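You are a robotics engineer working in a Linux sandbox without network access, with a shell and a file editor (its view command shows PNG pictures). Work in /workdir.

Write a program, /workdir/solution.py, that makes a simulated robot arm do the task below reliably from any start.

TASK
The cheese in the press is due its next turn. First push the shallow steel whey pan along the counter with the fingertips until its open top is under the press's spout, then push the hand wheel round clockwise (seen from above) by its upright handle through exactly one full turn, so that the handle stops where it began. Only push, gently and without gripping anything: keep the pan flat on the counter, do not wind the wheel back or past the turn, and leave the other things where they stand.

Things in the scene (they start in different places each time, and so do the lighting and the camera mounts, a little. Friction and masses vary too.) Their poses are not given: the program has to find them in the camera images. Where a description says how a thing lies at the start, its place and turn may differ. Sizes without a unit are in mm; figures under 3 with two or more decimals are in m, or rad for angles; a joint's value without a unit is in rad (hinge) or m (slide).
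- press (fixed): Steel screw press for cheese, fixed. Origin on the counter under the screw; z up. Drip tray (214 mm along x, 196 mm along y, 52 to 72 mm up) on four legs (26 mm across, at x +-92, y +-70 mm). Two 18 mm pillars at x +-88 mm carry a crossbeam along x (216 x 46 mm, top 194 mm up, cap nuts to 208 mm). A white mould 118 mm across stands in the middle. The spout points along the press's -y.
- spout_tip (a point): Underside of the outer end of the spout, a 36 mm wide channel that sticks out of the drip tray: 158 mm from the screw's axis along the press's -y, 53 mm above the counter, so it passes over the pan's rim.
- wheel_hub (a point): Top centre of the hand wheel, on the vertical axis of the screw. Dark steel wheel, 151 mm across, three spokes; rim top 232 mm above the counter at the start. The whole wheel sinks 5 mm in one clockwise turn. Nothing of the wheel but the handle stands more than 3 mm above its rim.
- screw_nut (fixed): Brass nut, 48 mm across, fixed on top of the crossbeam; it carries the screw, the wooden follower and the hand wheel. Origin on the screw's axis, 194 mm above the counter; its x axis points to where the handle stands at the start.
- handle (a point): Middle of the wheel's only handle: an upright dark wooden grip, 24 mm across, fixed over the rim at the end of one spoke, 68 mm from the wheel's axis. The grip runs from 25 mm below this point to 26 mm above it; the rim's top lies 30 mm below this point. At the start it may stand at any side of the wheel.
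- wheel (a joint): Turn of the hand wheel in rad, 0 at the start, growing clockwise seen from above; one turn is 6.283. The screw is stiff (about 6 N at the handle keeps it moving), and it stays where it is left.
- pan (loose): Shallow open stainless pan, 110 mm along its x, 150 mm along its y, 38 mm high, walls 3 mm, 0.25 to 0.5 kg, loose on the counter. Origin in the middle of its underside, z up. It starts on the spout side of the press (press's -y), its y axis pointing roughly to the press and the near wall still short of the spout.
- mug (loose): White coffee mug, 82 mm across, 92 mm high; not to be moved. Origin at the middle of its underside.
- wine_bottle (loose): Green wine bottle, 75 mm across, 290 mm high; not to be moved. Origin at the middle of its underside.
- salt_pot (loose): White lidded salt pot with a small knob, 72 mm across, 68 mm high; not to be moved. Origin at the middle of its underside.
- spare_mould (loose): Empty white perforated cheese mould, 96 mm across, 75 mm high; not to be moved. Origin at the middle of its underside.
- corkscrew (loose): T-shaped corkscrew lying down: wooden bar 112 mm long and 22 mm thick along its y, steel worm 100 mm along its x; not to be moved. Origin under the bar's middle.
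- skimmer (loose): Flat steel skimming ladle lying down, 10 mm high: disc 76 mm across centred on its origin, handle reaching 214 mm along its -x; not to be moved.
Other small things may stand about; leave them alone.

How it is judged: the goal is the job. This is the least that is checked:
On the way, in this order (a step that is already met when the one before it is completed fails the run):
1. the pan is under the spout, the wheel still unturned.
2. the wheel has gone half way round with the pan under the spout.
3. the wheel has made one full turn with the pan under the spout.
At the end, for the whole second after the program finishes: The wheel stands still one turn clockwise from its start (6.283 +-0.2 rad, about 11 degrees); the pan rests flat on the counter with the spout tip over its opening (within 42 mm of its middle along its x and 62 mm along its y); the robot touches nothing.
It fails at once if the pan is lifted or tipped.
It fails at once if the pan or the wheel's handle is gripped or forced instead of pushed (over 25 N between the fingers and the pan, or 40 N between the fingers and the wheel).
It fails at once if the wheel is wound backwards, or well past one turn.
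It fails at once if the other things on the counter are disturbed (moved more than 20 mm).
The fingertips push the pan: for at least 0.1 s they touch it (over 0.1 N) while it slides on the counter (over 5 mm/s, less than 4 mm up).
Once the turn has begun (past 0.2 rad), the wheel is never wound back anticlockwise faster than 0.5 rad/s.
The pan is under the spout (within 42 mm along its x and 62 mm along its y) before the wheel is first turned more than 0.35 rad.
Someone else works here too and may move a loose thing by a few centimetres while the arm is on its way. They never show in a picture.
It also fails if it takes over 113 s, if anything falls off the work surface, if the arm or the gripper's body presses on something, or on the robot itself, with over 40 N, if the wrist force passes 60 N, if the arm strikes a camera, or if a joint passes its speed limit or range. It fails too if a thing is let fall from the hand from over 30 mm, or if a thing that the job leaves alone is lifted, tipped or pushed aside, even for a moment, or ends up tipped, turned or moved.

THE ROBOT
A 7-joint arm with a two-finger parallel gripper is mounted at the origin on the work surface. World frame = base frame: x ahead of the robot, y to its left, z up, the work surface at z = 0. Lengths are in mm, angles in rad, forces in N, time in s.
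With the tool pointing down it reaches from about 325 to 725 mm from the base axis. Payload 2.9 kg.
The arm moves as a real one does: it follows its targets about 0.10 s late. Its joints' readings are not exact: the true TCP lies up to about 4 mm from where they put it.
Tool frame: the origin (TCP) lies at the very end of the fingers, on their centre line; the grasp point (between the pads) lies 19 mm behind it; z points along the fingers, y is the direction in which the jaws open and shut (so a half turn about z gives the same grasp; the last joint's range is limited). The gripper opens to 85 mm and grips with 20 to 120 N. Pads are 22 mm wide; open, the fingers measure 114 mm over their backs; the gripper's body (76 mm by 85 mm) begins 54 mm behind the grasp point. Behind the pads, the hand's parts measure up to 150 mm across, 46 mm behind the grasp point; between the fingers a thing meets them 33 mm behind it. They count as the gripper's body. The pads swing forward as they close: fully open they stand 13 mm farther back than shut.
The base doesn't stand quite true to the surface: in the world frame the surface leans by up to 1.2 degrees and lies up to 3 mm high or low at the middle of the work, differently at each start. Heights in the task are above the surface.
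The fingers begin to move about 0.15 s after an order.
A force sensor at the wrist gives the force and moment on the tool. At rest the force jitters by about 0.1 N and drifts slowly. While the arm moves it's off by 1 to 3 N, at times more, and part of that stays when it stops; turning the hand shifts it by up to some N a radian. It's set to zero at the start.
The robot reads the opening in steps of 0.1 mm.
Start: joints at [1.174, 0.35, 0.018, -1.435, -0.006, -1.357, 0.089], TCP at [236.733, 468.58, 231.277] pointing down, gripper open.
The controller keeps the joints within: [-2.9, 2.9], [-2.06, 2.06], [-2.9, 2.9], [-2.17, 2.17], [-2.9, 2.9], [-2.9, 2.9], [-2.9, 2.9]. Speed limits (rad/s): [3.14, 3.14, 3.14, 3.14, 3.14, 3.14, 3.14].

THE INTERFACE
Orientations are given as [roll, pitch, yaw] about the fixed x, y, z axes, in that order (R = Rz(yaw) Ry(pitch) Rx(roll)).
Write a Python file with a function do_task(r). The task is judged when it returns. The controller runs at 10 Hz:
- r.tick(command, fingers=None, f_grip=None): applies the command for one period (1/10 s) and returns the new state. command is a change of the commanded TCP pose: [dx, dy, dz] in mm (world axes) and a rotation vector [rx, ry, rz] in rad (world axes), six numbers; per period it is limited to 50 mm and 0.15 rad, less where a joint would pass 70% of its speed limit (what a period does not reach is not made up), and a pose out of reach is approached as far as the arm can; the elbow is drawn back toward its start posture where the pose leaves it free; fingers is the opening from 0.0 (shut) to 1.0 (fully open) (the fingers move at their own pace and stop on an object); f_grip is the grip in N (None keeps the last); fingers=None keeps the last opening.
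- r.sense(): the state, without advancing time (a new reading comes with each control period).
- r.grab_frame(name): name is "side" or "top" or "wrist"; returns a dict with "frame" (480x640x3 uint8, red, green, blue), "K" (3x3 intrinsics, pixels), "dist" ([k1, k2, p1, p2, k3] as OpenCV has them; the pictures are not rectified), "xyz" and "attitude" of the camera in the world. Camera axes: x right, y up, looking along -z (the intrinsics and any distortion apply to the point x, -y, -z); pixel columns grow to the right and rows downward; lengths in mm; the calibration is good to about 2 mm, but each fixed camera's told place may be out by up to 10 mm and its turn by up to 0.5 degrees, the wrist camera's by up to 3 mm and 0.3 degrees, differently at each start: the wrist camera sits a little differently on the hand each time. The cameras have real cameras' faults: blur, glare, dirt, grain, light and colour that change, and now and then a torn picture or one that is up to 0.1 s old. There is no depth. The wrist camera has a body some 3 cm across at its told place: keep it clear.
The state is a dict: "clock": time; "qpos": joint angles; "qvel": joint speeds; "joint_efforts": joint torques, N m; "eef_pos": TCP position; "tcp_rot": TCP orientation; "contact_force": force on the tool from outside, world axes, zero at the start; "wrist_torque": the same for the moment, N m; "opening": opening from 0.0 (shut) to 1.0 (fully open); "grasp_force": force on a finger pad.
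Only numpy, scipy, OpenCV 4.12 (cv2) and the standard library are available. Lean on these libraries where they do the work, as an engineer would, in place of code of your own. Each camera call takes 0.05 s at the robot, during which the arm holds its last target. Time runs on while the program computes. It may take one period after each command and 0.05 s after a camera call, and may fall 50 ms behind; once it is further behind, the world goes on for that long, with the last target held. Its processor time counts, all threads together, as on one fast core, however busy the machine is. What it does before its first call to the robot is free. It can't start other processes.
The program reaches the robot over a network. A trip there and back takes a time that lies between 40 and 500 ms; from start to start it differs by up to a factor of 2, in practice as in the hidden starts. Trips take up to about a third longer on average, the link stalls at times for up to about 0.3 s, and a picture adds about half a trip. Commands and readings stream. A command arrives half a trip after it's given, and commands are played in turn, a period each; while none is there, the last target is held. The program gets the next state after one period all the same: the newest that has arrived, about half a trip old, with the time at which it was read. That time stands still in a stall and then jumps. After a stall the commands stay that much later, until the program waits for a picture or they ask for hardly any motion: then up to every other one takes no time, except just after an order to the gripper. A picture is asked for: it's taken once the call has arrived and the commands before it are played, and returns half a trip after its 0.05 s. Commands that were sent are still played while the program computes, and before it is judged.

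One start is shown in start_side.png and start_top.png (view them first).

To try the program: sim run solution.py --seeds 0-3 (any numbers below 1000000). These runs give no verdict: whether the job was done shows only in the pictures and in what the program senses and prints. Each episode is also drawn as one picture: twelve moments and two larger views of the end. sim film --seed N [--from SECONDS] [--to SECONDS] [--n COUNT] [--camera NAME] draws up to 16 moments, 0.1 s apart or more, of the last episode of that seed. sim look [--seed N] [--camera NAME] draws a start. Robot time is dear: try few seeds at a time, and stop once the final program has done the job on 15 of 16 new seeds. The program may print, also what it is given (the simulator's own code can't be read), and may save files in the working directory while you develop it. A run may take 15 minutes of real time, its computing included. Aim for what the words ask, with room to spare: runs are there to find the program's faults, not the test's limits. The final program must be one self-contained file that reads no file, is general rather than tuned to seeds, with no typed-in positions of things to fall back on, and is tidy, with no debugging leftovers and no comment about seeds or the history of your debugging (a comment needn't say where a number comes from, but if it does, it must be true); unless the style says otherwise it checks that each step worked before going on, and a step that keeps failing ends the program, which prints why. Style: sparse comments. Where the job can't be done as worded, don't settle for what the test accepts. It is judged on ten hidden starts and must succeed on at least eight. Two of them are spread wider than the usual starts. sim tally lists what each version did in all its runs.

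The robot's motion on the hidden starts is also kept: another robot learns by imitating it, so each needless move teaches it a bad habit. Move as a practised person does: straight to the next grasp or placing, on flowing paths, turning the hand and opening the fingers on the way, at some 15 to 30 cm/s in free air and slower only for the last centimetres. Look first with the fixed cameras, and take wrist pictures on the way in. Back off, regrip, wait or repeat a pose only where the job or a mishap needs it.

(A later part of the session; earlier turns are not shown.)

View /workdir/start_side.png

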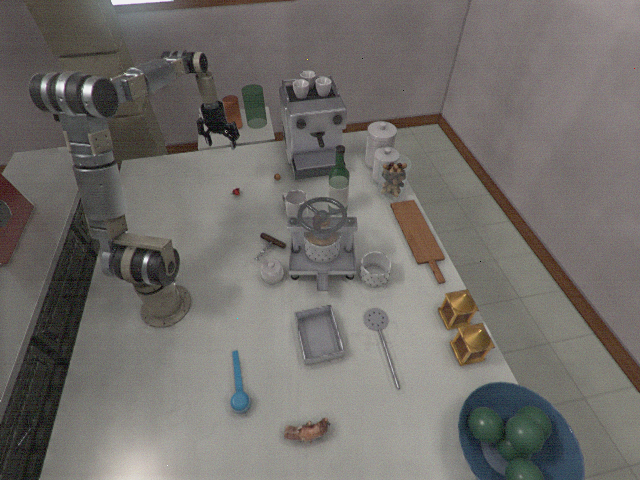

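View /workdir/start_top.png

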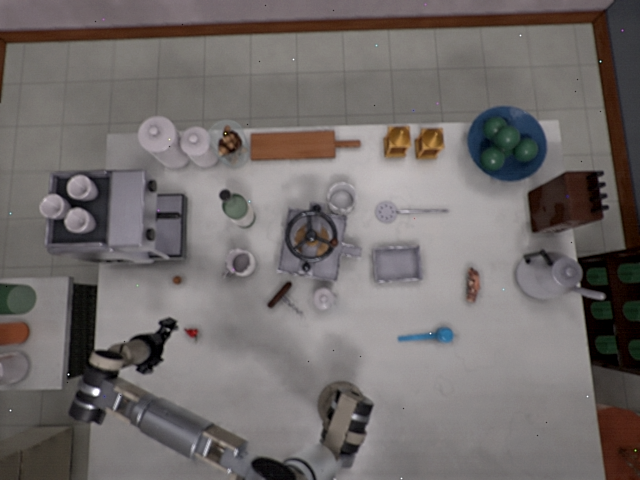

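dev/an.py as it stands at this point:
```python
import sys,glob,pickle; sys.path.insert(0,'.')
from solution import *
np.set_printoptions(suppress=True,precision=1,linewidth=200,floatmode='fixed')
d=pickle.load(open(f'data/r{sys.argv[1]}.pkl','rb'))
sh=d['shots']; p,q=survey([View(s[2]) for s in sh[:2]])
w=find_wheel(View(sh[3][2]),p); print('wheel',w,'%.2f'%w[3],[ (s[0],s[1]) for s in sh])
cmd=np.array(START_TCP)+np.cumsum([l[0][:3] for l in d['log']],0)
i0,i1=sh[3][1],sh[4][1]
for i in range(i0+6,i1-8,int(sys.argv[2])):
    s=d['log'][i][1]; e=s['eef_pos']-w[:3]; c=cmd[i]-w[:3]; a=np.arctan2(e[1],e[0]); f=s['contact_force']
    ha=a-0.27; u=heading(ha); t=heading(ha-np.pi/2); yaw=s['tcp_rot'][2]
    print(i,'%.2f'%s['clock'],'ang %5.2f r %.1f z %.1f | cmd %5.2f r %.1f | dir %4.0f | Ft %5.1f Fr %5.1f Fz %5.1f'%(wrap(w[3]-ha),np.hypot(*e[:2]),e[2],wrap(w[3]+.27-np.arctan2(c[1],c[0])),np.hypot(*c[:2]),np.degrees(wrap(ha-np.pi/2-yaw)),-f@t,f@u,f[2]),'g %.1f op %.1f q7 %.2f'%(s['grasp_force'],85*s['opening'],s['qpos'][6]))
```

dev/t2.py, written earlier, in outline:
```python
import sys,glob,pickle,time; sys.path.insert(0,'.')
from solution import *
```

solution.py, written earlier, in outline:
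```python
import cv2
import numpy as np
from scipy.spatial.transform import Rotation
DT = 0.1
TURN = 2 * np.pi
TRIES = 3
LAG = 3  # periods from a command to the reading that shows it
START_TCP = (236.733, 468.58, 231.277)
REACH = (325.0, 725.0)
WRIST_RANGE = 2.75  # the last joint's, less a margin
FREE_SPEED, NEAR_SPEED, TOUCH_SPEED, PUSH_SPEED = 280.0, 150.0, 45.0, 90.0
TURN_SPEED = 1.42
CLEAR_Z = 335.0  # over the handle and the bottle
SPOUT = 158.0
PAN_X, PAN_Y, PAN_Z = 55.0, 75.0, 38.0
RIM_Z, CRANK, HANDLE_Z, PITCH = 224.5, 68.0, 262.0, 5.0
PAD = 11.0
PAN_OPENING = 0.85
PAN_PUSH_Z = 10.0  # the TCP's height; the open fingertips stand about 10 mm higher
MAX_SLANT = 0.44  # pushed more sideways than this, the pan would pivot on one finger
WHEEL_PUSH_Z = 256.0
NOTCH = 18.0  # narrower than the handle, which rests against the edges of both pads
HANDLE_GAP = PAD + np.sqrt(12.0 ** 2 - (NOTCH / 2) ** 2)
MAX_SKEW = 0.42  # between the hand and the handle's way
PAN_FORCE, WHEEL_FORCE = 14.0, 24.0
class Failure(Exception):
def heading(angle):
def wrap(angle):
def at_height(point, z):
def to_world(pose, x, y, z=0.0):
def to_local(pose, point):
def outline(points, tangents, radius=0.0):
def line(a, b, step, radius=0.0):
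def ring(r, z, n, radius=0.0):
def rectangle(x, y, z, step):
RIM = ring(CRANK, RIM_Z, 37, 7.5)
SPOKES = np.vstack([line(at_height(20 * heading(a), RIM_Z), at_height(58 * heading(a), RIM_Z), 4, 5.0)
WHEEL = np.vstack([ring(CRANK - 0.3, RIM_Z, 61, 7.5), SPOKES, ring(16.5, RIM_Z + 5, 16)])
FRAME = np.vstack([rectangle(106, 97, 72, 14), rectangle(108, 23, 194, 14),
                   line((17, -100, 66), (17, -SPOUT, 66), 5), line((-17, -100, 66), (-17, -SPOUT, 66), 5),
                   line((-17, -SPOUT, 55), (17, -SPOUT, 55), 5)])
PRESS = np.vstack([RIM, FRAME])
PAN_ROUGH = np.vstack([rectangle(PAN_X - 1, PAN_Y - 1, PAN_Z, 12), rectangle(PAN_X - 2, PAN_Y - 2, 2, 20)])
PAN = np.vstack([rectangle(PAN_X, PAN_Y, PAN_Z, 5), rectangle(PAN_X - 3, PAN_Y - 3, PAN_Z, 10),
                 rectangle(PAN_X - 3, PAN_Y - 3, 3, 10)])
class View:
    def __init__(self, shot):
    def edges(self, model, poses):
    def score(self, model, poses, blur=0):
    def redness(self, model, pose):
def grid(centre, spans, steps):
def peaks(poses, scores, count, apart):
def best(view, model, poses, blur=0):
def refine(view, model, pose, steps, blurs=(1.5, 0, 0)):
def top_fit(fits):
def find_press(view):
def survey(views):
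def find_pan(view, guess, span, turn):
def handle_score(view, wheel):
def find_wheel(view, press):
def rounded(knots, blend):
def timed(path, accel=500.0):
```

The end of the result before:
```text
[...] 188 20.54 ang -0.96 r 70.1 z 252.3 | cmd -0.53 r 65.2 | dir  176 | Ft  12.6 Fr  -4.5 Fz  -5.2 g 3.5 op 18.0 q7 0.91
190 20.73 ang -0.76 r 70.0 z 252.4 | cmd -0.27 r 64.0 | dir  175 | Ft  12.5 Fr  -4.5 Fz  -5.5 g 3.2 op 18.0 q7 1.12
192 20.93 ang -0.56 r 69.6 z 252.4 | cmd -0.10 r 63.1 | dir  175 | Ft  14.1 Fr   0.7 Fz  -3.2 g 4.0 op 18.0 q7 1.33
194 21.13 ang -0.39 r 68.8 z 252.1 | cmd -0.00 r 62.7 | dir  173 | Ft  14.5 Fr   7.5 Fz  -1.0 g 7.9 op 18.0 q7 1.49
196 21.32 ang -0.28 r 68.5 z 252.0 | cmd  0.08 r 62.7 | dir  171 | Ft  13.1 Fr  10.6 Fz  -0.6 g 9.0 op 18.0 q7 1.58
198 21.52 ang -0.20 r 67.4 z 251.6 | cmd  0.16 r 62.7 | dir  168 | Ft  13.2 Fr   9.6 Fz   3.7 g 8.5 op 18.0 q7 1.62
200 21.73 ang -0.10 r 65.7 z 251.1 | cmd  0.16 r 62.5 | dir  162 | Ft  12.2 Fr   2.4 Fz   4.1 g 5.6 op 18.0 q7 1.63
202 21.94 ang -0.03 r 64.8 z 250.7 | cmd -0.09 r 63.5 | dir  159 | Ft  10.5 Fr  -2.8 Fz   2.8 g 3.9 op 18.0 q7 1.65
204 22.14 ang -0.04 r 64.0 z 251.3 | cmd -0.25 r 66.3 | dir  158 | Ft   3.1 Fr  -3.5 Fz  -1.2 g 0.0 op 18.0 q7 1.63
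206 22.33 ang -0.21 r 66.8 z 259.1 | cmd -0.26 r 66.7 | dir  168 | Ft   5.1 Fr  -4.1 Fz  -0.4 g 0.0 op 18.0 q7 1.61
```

```bash
cd /workdir; export OMP_NUM_THREADS=1 OPENBLAS_NUM_THREADS=1; python3 dev/an.py 3339_13216 2; python3 dev/an.py 3111_13047 2
cat > dev/sum.py <<'E'
import sys,glob,pickle,os; sys.path.insert(0,'.'); sys.path.insert(0,'dev')
from solution import *
from t2 import draw
np.set_printoptions(suppress=True,precision=2,linewidth=220)
fs=sorted(glob.glob('data/r*.pkl'),key=os.path.getmtime)[-int(sys.argv[1]):]
T=[]
for f in fs:
    d=pickle.load(open(f,'rb')); sh=d['shots']; L=d['log']
    p,q=survey([View(s[2]) for s in sh[:2]])
    W=[s for s in sh if s[0]=='wrist']
    v1=View(W[0][2]); a,s=find_pan(v1,q,65,.42)
    v2=View(W[1][2]); w=find_wheel(v2,p); v3=View(W[-1][2]); w2=find_wheel(v3,w)
    tip=to_local(a,to_world(p,0,-SPOUT)); g=np.r_[to_world(a,np.clip(tip[0],-.47*tip[1],.47*tip[1]),tip[1]),a[3]]
    b,sb=find_pan(v2,g,45,.3)
    hs=lambda v,w:np.array([handle_score(v,w+[0,0,0,k*TURN/3]) for k in range(3)])
    v=np.abs([l[1]['qvel'] for l in L]); Q=np.array([l[1]['qpos'] for l in L]); F=np.array([l[1]['contact_force'] for l in L])
    print(f[6:-4],len(sh),'press',p[[0,1,3]],'pan d',a-q,'%.2f'%s,'tip',tip,'| after',b-g,'%.2f'%sb)
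    print('      wheel d',w[:3]-p[:3],v2.score(WHEEL,w),hs(v2,w),'end',(w2-w),v3.score(WHEEL,w2),hs(v3,w2),'vmax %.2f j%d@%d q7 %.2f %.2f q4 %.2f Fpan %.1f'%(v.max(),v.max(0).argmax()+1,v.max(1).argmax(),Q[:,6].min(),Q[:,6].max(),Q[:,3].max(),np.linalg.norm(F[W[0][1]:W[1][1]]-F[W[0][1]],axis=1).max()))
    H=line((68,0,237),(68,0,288),3)
    T.append(np.vstack([draw(v1,[(PAN,a,(0,255,0))],(170,0,470,260),1),draw(v2,[(WHEEL,w,(0,255,0)),(PAN,b,(255,0,0)),(H,w,(0,255,255))],(170,30,470,330),1),draw(v3,[(WHEEL,w2,(0,255,0)),(H,w2,(0,255,255))],(170,50,470,350),1)]))
while len(T)%6: T.append(0*T[0])
cv2.imwrite('pics/v.png',np.vstack([np.hstack(T[i:i+6]) for i in range(0,len(T),6)])[...,::-1])
E
python3 dev/sum.py 6
```

View /workdir/pics/v.png

```text
wheel [557.0 134.4  -3.5   1.8] 1.75 [('top', 0), ('side', 0), ('wrist', 44), ('wrist', 98), ('wrist', 210)]
104 12.02 ang -2.41 r 50.7 z 330.4 | cmd -0.97 r 30.5 | dir   42 | Ft   0.6 Fr  -0.4 Fz   1.1 g 0.0 op 18.0 q7 -1.58
106 12.21 ang -1.46 r 26.1 z 325.3 | cmd -0.35 r 55.9 | dir  -28 | Ft  -0.1 Fr  -0.6 Fz   2.2 g 0.0 op 18.0 q7 -1.77
108 12.42 ang -0.44 r 45.6 z 320.2 | cmd -0.18 r 78.7 | dir -103 | Ft  -1.3 Fr  -0.6 Fz  -2.3 g 0.0 op 18.0 q7 -1.97
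110 12.61 ang -0.20 r 71.4 z 311.3 | cmd -0.15 r 83.1 | dir -129 | Ft   0.7 Fr   1.0 Fz   1.0 g 0.0 op 18.0 q7 -2.13
112 12.81 ang -0.14 r 82.7 z 292.9 | cmd -0.13 r 82.3 | dir -141 | Ft  -1.0 Fr  -0.6 Fz   0.9 g 0.0 op 18.0 q7 -2.26
114 13.01 ang -0.12 r 84.0 z 274.8 | cmd -0.05 r 79.7 | dir -147 | Ft   0.5 Fr  -0.5 Fz  -0.4 g 0.0 op 18.0 q7 -2.33
116 13.22 ang -0.08 r 81.4 z 259.4 | cmd  0.07 r 77.6 | dir -151 | Ft  -0.5 Fr   0.7 Fz   0.6 g 0.0 op 18.0 q7 -2.37
118 13.42 ang  0.03 r 78.4 z 254.7 | cmd  0.22 r 76.9 | dir -157 | Ft  -0.1 Fr  -0.1 Fz   1.0 g 0.0 op 18.0 q7 -2.38
120 13.62 ang  0.14 r 77.8 z 255.0 | cmd  0.42 r 76.0 | dir -158 | Ft   6.8 Fr   1.8 Fz   1.4 g 3.6 op 18.0 q7 -2.29
122 13.82 ang  0.32 r 78.1 z 254.7 | cmd  0.65 r 75.0 | dir -161 | Ft   7.9 Fr   2.0 Fz   1.6 g 2.9 op 18.0 q7 -2.16
124 14.02 ang  0.53 r 77.8 z 254.2 | cmd  0.88 r 74.0 | dir -163 | Ft   7.7 Fr   0.3 Fz  -0.6 g 3.0 op 18.0 q7 -2.02
126 14.22 ang  0.75 r 77.6 z 253.9 | cmd  1.11 r 72.9 | dir -166 | Ft   6.8 Fr   2.8 Fz   0.4 g 3.4 op 18.0 q7 -1.87
128 14.41 ang  0.94 r 77.6 z 253.6 | cmd  1.34 r 71.7 | dir -168 | Ft   8.1 Fr   1.7 Fz  -0.4 g 3.2 op 18.0 q7 -1.74
130 14.62 ang  1.15 r 77.5 z 253.3 | cmd  1.58 r 70.6 | dir -169 | Ft   7.6 Fr   2.0 Fz  -1.2 g 3.9 op 18.0 q7 -1.59
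132 14.81 ang  1.36 r 76.9 z 253.2 | cmd  1.82 r 69.4 | dir -172 | Ft   8.7 Fr   4.9 Fz  -4.2 g 5.3 op 18.0 q7 -1.45
134 15.02 ang  1.58 r 75.8 z 253.2 | cmd  2.06 r 68.1 | dir -175 | Ft  10.1 Fr  12.7 Fz  -3.5 g 9.0 op 18.0 q7 -1.32
136 15.21 ang  1.83 r 74.2 z 253.6 | cmd  2.31 r 66.9 | dir -179 | Ft   8.8 Fr  14.3 Fz  -8.7 g 10.3 op 18.0 q7 -1.18
138 15.41 ang  2.11 r 72.1 z 253.0 | cmd  2.56 r 65.6 | dir  176 | Ft   7.3 Fr   7.3 Fz   5.4 g 6.5 op 18.0 q7 -1.03
140 15.61 ang  2.37 r 70.1 z 252.7 | cmd  2.82 r 64.3 | dir  172 | Ft   7.1 Fr   7.6 Fz   3.1 g 5.6 op 18.0 q7 -0.87
142 15.82 ang  2.64 r 67.9 z 252.5 | cmd  3.08 r 63.0 | dir  168 | Ft   7.1 Fr   2.6 Fz   3.4 g 4.5 op 18.0 q7 -0.70
144 16.01 ang  2.89 r 65.9 z 252.4 | cmd -3.05 r 62.7 | dir  164 | Ft   7.0 Fr   1.0 Fz   3.4 g 4.1 op 18.0 q7 -0.53
146 16.22 ang  3.10 r 63.3 z 252.1 | cmd  3.08 r 65.0 | dir  158 | Ft   7.3 Fr  -2.5 Fz   2.1 g 3.0 op 18.0 q7 -0.44
148 16.42 ang  3.12 r 62.6 z 252.4 | cmd  2.92 r 74.9 | dir  157 | Ft  -0.3 Fr  -1.6 Fz  -1.8 g 0.7 op 18.0 q7 -0.43
150 16.60 ang  2.98 r 69.4 z 257.6 | cmd  2.90 r 83.8 | dir  161 | Ft   0.5 Fr  -0.7 Fz  -0.8 g 0.0 op 18.0 q7 -0.50
152 16.81 ang  2.92 r 80.8 z 266.1 | cmd  2.89 r 87.7 | dir  149 | Ft  -0.9 Fr  -1.2 Fz   1.2 g 0.0 op 18.0 q7 -0.76
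154 17.02 ang  2.92 r 89.5 z 270.5 | cmd  2.88 r 89.2 | dir  132 | Ft  -0.0 Fr  -0.6 Fz   0.5 g 0.0 op 18.0 q7 -1.04
156 17.21 ang  2.92 r 93.4 z 270.1 | cmd  2.89 r 89.2 | dir  117 | Ft  -0.5 Fr  -1.3 Fz   0.5 g 0.0 op 18.0 q7 -1.30
158 17.42 ang  2.90 r 95.1 z 271.1 | cmd  2.90 r 88.5 | dir  101 | Ft  -1.0 Fr  -1.0 Fz  -0.7 g 0.0 op 18.0 q7 -1.58
160 17.62 ang  2.92 r 94.2 z 269.9 | cmd  2.93 r 86.9 | dir   84 | Ft  -1.2 Fr  -0.1 Fz  -0.7 g 0.0 op 18.0 q7 -1.85
162 17.81 ang  2.94 r 93.1 z 266.7 | cmd  3.00 r 83.7 | dir   67 | Ft   0.5 Fr   0.2 Fz   0.2 g 0.0 op 18.0 q7 -2.11
164 18.02 ang  3.00 r 90.5 z 259.1 | cmd  3.12 r 79.7 | dir   47 | Ft   0.9 Fr  -1.5 Fz   0.4 g 0.0 op 18.0 q7 -2.39
166 18.22 ang  3.10 r 88.2 z 252.5 | cmd -3.04 r 77.6 | dir   30 | Ft   1.1 Fr  -0.5 Fz  -0.4 g 0.0 op 18.0 q7 -2.58
168 18.41 ang -3.07 r 86.8 z 252.3 | cmd -2.89 r 76.9 | dir   23 | Ft   0.5 Fr   4.0 Fz  -0.9 g 1.2 op 18.0 q7 -2.60
170 18.62 ang -2.97 r 86.1 z 252.7 | cmd -2.68 r 76.0 | dir   22 | Ft   5.9 Fr   1.6 Fz  -5.0 g 3.4 op 18.0 q7 -2.52
172 18.82 ang -2.79 r 85.4 z 252.8 | cmd -2.45 r 74.9 | dir   20 | Ft   7.8 Fr   2.8 Fz  -4.3 g 3.5 op 18.0 q7 -2.40
174 19.02 ang -2.59 r 84.6 z 252.8 | cmd -2.23 r 73.9 | dir   18 | Ft   7.1 Fr   2.8 Fz  -4.4 g 3.6 op 18.0 q7 -2.23
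176 19.21 ang -2.40 r 84.0 z 252.9 | cmd -1.99 r 72.7 | dir   17 | Ft   7.3 Fr   4.5 Fz  -4.3 g 3.8 op 18.0 q7 -2.07
178 19.41 ang -2.19 r 83.3 z 252.9 | cmd -1.76 r 71.6 | dir   15 | Ft   5.5 Fr   7.2 Fz  -3.6 g 3.9 op 18.0 q7 -1.88
180 19.61 ang -1.99 r 82.8 z 252.8 | cmd -1.52 r 70.4 | dir   13 | Ft   7.6 Fr  11.1 Fz  -0.3 g 4.9 op 18.0 q7 -1.68
182 19.80 ang -1.78 r 79.3 z 252.6 | cmd -1.27 r 69.2 | dir   11 | Ft   7.8 Fr   8.0 Fz  -1.9 g 4.2 op 18.0 q7 -1.49
184 20.02 ang -1.52 r 72.5 z 252.8 | cmd -1.03 r 67.9 | dir    8 | Ft   7.1 Fr   0.6 Fz  -2.7 g 2.9 op 18.0 q7 -1.26
186 20.22 ang -1.29 r 70.3 z 252.9 | cmd -0.77 r 66.6 | dir    4 | Ft   7.4 Fr   0.9 Fz  -1.1 g 2.7 op 18.0 q7 -1.05
188 20.41 ang -1.04 r 67.7 z 252.7 | cmd -0.52 r 65.3 | dir    0 | Ft   8.5 Fr   5.4 Fz   2.1 g 6.0 op 18.0 q7 -0.85
190 20.61 ang -0.74 r 66.2 z 252.1 | cmd -0.26 r 64.0 | dir   -6 | Ft   8.8 Fr   6.0 Fz   1.1 g 5.2 op 18.0 q7 -0.65
192 20.82 ang -0.43 r 64.8 z 251.5 | cmd -0.10 r 63.1 | dir  -13 | Ft   7.9 Fr   0.4 Fz  -1.2 g 3.6 op 18.0 q7 -0.44
194 21.01 ang -0.23 r 64.3 z 251.2 | cmd  0.00 r 62.7 | dir  -17 | Ft   7.7 Fr   1.3 Fz   0.5 g 3.5 op 18.0 q7 -0.30
196 21.21 ang -0.11 r 63.9 z 251.0 | cmd  0.00 r 62.7 | dir  -19 | Ft   8.8 Fr   0.7 Fz  -0.9 g 3.3 op 18.0 q7 -0.21
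198 21.41 ang -0.05 r 63.5 z 251.0 | cmd -0.20 r 64.0 | dir  -21 | Ft   6.3 Fr   0.5 Fz  -2.3 g 3.0 op 18.0 q7 -0.19
200 21.61 ang -0.11 r 64.2 z 252.5 | cmd -0.27 r 65.1 | dir  -18 | Ft  -0.1 Fr   1.4 Fz  -0.7 g 0.0 op 18.0 q7 -0.19
wheel [482.5  43.8  -3.0   3.6] 3.64 [('top', 0), ('side', 0), ('wrist', 45), ('wrist', 97), ('wrist', 208)]
103 12.13 ang -0.41 r 84.9 z 323.8 | cmd -0.15 r 83.1 | dir   51 | Ft  -0.5 Fr   0.7 Fz   0.1 g 0.0 op 18.0 q7 -1.56
105 12.34 ang -0.19 r 83.7 z 299.7 | cmd -0.13 r 82.4 | dir   36 | Ft  -1.9 Fr   0.3 Fz  -0.2 g 0.0 op 18.0 q7 -1.58
107 12.54 ang -0.15 r 83.2 z 278.8 | cmd -0.06 r 80.0 | dir   33 | Ft   0.9 Fr   0.3 Fz  -1.0 g 0.0 op 18.0 q7 -1.58
109 12.74 ang -0.11 r 81.8 z 262.6 | cmd  0.06 r 77.6 | dir   30 | Ft   0.8 Fr   0.4 Fz  -0.6 g 0.0 op 18.0 q7 -1.58
111 12.93 ang -0.01 r 78.9 z 254.7 | cmd  0.21 r 77.0 | dir   24 | Ft   0.8 Fr   0.6 Fz   0.0 g 0.8 op 18.0 q7 -1.58
113 13.13 ang  0.02 r 80.5 z 254.7 | cmd  0.41 r 76.1 | dir   28 | Ft   6.5 Fr  -4.8 Fz  -4.9 g 3.6 op 18.0 q7 -1.48
115 13.34 ang  0.17 r 79.8 z 254.6 | cmd  0.64 r 75.1 | dir   27 | Ft   7.8 Fr  -0.7 Fz  -3.6 g 3.3 op 18.0 q7 -1.32
117 13.53 ang  0.36 r 78.9 z 254.6 | cmd  0.86 r 74.0 | dir   25 | Ft   7.5 Fr   0.9 Fz  -1.2 g 2.9 op 18.0 q7 -1.12
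119 13.74 ang  0.56 r 76.9 z 254.4 | cmd  1.10 r 72.9 | dir   24 | Ft   8.9 Fr   7.7 Fz   3.6 g 5.7 op 18.0 q7 -0.90
121 13.93 ang  0.77 r 75.3 z 254.1 | cmd  1.33 r 71.8 | dir   21 | Ft   7.5 Fr   7.7 Fz   7.5 g 6.1 op 18.0 q7 -0.70
123 14.13 ang  1.04 r 72.8 z 253.7 | cmd  1.57 r 70.6 | dir   16 | Ft   9.6 Fr   7.7 Fz   7.8 g 7.5 op 18.0 q7 -0.49
125 14.33 ang  1.31 r 70.3 z 253.4 | cmd  1.81 r 69.4 | dir   10 | Ft   6.6 Fr   4.6 Fz   4.7 g 5.9 op 18.0 q7 -0.29
127 14.53 ang  1.57 r 68.2 z 253.1 | cmd  2.05 r 68.1 | dir    5 | Ft   7.9 Fr   2.4 Fz   3.4 g 4.5 op 18.0 q7 -0.09
129 14.73 ang  1.83 r 66.5 z 252.8 | cmd  2.30 r 66.9 | dir    1 | Ft   7.2 Fr   0.9 Fz   2.4 g 3.9 op 18.0 q7 0.09
131 14.94 ang  2.10 r 65.3 z 252.6 | cmd  2.56 r 65.6 | dir   -4 | Ft   7.2 Fr  -2.0 Fz   1.6 g 3.2 op 18.0 q7 0.28
133 15.13 ang  2.35 r 64.8 z 252.3 | cmd  2.82 r 64.3 | dir   -8 | Ft   6.5 Fr  -2.1 Fz   4.1 g 3.6 op 18.0 q7 0.44
135 15.33 ang  2.59 r 64.3 z 251.9 | cmd  3.08 r 63.0 | dir  -12 | Ft   6.5 Fr  -3.1 Fz   3.6 g 4.0 op 18.0 q7 0.60
137 15.54 ang  2.84 r 63.9 z 251.5 | cmd -3.05 r 62.7 | dir  -15 | Ft   7.8 Fr  -1.3 Fz   3.3 g 3.4 op 18.0 q7 0.77
139 15.73 ang  3.06 r 63.1 z 251.2 | cmd  3.08 r 64.4 | dir  -20 | Ft   4.3 Fr  -2.5 Fz   0.6 g 3.1 op 18.0 q7 0.87
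141 15.93 ang  3.11 r 62.3 z 251.0 | cmd  2.90 r 73.4 | dir  -22 | Ft   3.3 Fr  -1.6 Fz  -0.6 g 2.7 op 18.0 q7 0.88
143 16.14 ang  3.04 r 65.4 z 255.0 | cmd  2.86 r 82.9 | dir  -20 | Ft  -1.2 Fr  -0.4 Fz   0.9 g 0.0 op 18.0 q7 0.87
145 16.34 ang  2.84 r 81.4 z 259.6 | cmd  2.85 r 87.3 | dir  -23 | Ft   0.1 Fr   3.2 Fz  -1.6 g 0.0 op 18.0 q7 0.67
147 16.54 ang  2.82 r 88.1 z 265.6 | cmd  2.85 r 89.0 | dir  -38 | Ft  -0.6 Fr   0.5 Fz   0.9 g 0.0 op 18.0 q7 0.41
149 16.74 ang  2.82 r 91.2 z 268.3 | cmd  2.85 r 89.2 | dir  -54 | Ft   0.6 Fr  -0.3 Fz   0.3 g 0.0 op 18.0 q7 0.14
151 16.94 ang  2.83 r 93.2 z 270.8 | cmd  2.86 r 88.8 | dir  -71 | Ft  -1.5 Fr  -0.5 Fz   0.0 g 0.0 op 18.0 q7 -0.13
153 17.14 ang  2.84 r 93.8 z 271.8 | cmd  2.88 r 87.5 | dir  -88 | Ft   0.5 Fr  -0.1 Fz   0.2 g 0.0 op 18.0 q7 -0.40
155 17.34 ang  2.85 r 92.2 z 269.5 | cmd  2.94 r 84.7 | dir -104 | Ft   0.2 Fr   0.1 Fz  -1.0 g 0.0 op 18.0 q7 -0.68
157 17.53 ang  2.88 r 90.4 z 264.7 | cmd  3.05 r 80.8 | dir -122 | Ft   1.1 Fr   1.0 Fz  -0.4 g 0.0 op 18.0 q7 -0.94
159 17.74 ang  2.96 r 86.4 z 259.3 | cmd -3.11 r 77.8 | dir -141 | Ft   0.0 Fr  -0.0 Fz   0.3 g 0.0 op 18.0 q7 -1.21
161 17.94 ang  3.05 r 81.8 z 254.8 | cmd -2.98 r 77.1 | dir -152 | Ft  -1.1 Fr   0.3 Fz  -0.1 g 0.0 op 18.0 q7 -1.32
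163 18.14 ang -3.10 r 79.3 z 253.7 | cmd -2.78 r 76.3 | dir -156 | Ft   7.0 Fr   0.5 Fz   2.4 g 2.9 op 18.0 q7 -1.29
165 18.34 ang -2.94 r 79.8 z 253.6 | cmd -2.56 r 75.3 | dir -158 | Ft   8.3 Fr   1.8 Fz   0.7 g 3.2 op 18.0 q7 -1.20
167 18.54 ang -2.74 r 78.8 z 253.2 | cmd -2.33 r 74.2 | dir -161 | Ft   7.5 Fr   3.0 Fz   0.7 g 2.9 op 18.0 q7 -1.08
169 18.73 ang -2.55 r 77.5 z 252.9 | cmd -2.10 r 73.1 | dir -163 | Ft   8.8 Fr   7.7 Fz  -2.8 g 5.7 op 18.0 q7 -0.96
171 18.93 ang -2.33 r 77.4 z 252.9 | cmd -1.87 r 72.0 | dir -165 | Ft  11.1 Fr  12.5 Fz -10.0 g 10.0 op 18.0 q7 -0.83
173 19.13 ang -2.09 r 77.1 z 252.3 | cmd -1.63 r 70.8 | dir -169 | Ft   8.5 Fr   8.8 Fz   0.2 g 7.8 op 18.0 q7 -0.69
175 19.34 ang -1.82 r 76.2 z 251.8 | cmd -1.39 r 69.6 | dir -173 | Ft   9.7 Fr   6.2 Fz  -2.4 g 7.8 op 18.0 q7 -0.54
177 19.53 ang -1.57 r 75.1 z 251.3 | cmd -1.14 r 68.4 | dir -177 | Ft  10.1 Fr   2.7 Fz  -2.1 g 6.1 op 18.0 q7 -0.40
179 19.74 ang -1.32 r 73.9 z 251.0 | cmd -0.89 r 67.2 | dir  179 | Ft   8.6 Fr   1.8 Fz  -2.8 g 5.1 op 18.0 q7 -0.24
181 19.94 ang -1.08 r 72.7 z 250.8 | cmd -0.64 r 65.9 | dir  176 | Ft   7.5 Fr   0.3 Fz  -2.7 g 4.4 op 18.0 q7 -0.07
183 20.13 ang -0.85 r 71.5 z 250.8 | cmd -0.38 r 64.6 | dir  173 | Ft   8.3 Fr  -2.1 Fz  -4.0 g 4.1 op 18.0 q7 0.11
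185 20.34 ang -0.60 r 69.9 z 250.9 | cmd -0.16 r 63.5 | dir  170 | Ft   8.1 Fr  -1.3 Fz  -4.1 g 4.3 op 18.0 q7 0.31
187 20.54 ang -0.38 r 68.5 z 251.0 | cmd -0.04 r 62.9 | dir  168 | Ft   7.4 Fr  -2.7 Fz  -4.7 g 4.1 op 18.0 q7 0.51
189 20.74 ang -0.23 r 67.5 z 251.1 | cmd  0.04 r 62.7 | dir  166 | Ft   7.5 Fr  -2.7 Fz  -3.5 g 3.7 op 18.0 q7 0.66
191 20.94 ang -0.15 r 67.0 z 251.1 | cmd  0.12 r 62.7 | dir  165 | Ft   8.2 Fr  -5.1 Fz  -4.6 g 3.6 op 18.0 q7 0.73
193 21.12 ang -0.09 r 65.9 z 251.3 | cmd  0.12 r 62.7 | dir  162 | Ft   7.0 Fr  -6.3 Fz  -1.0 g 3.6 op 18.0 q7 0.75
195 21.12 ang -0.09 r 65.9 z 251.3 | cmd -0.12 r 64.6 | dir  162 | Ft   7.0 Fr  -6.3 Fz  -1.0 g 3.6 op 18.0 q7 0.75
197 21.53 ang -0.00 r 64.0 z 251.9 | cmd -0.23 r 66.9 | dir  157 | Ft   7.3 Fr  -7.8 Fz  -2.0 g 4.1 op 18.0 q7 0.76
199 21.73 ang -0.02 r 64.0 z 251.8 | cmd -0.24 r 67.1 | dir  158 | Ft   0.2 Fr  -1.3 Fz  -0.9 g 0.2 op 18.0 q7 0.74
3196_12930 5 press [464.12 103.75   0.07] pan d [ 1.5  -0.5  -0.75 -0.05] 0.70 tip [-16.3  118.23] | after [4.   6.   4.   0.01] 0.41
      wheel d [ 4.25 -0.5  -4.5 ] [0.64] [ 0.7  -0.1   0.12] end [-0.88  1.75 -6.5   0.  ] [0.6] [ 0.53 -0.13  0.02] vmax 1.78 j7@106 q7 -2.00 2.56 q4 -1.25 Fpan 3.0
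3624_13116 6 press [587.12 113.12  -0.15] pan d [-5.    3.5  -0.75 -0.01] 0.67 tip [ -5.74 113.92] | after [ 4.   -6.   -8.25  0.01] 0.51
      wheel d [ 0.12  3.25 -2.25] [0.62] [ 0.74 -0.05 -0.07] end [-0.5  -2.   -5.75 -0.02] [0.58] [0.63 0.   0.11] vmax 1.36 j7@158 q7 -1.94 0.92 q4 -0.63 Fpan 2.8
3202_13285 5 press [562.5   37.62  -0.53] pan d [ 1.5   7.    7.   -0.01] 0.69 tip [-19.87 111.7 ] | after [-0.5  -5.5  -5.    0.01] 0.42
      wheel d [4.38 5.62 3.  ] [0.66] [ 0.63 -0.02 -0.01] end [-1.5   1.62 -5.75 -0.02] [0.63] [ 0.59 -0.18  0.03] vmax 1.40 j7@158 q7 -1.90 0.57 q4 -0.95 Fpan 2.6
3241_13218 5 press [615.12  55.12  -0.21] pan d [ 0.    8.5   5.5  -0.05] 0.59 tip [-21.27 115.33] | after [ -1.5   -8.5  -14.5    0.01] 0.43
      wheel d [-2.88  6.75  0.  ] [0.65] [ 0.59 -0.1   0.06] end [-0.75  0.12 -4.    0.02] [0.65] [ 0.61 -0.11  0.14] vmax 1.40 j7@161 q7 -1.80 1.67 q4 -0.53 Fpan 3.0
3111_13047 5 press [481.62  42.12  -0.05] pan d [-0.5   7.5  -4.75 -0.06] 0.65 tip [-20.04 101.75] | after [  0.5  -17.5   -3.25   0.04] 0.44
      wheel d [ 0.88  1.62 -3.  ] [0.65] [ 0.65 -0.1  -0.16] end [ 5.25 -2.25 -4.5  -0.06] [0.61] [ 0.59 -0.23 -0.15] vmax 1.42 j7@157 q7 -2.15 0.89 q4 -1.30 Fpan 2.9
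3339_13216 5 press [556.62 137.    -0.04] pan d [-1.5  -4.5   3.25  0.02] 0.63 tip [ 46.64 124.86] | after [ -2.   -19.5   -5.75   0.01] 0.39
      wheel d [ 0.38 -2.62 -3.5 ] [0.66] [ 0.61  0.05 -0.08] end [-0.5   2.   -4.75  0.08] [0.58] [0.71 0.04 0.04] vmax 1.37 j7@153 q7 -2.60 0.09 q4 -0.93 Fpan 2.2
```

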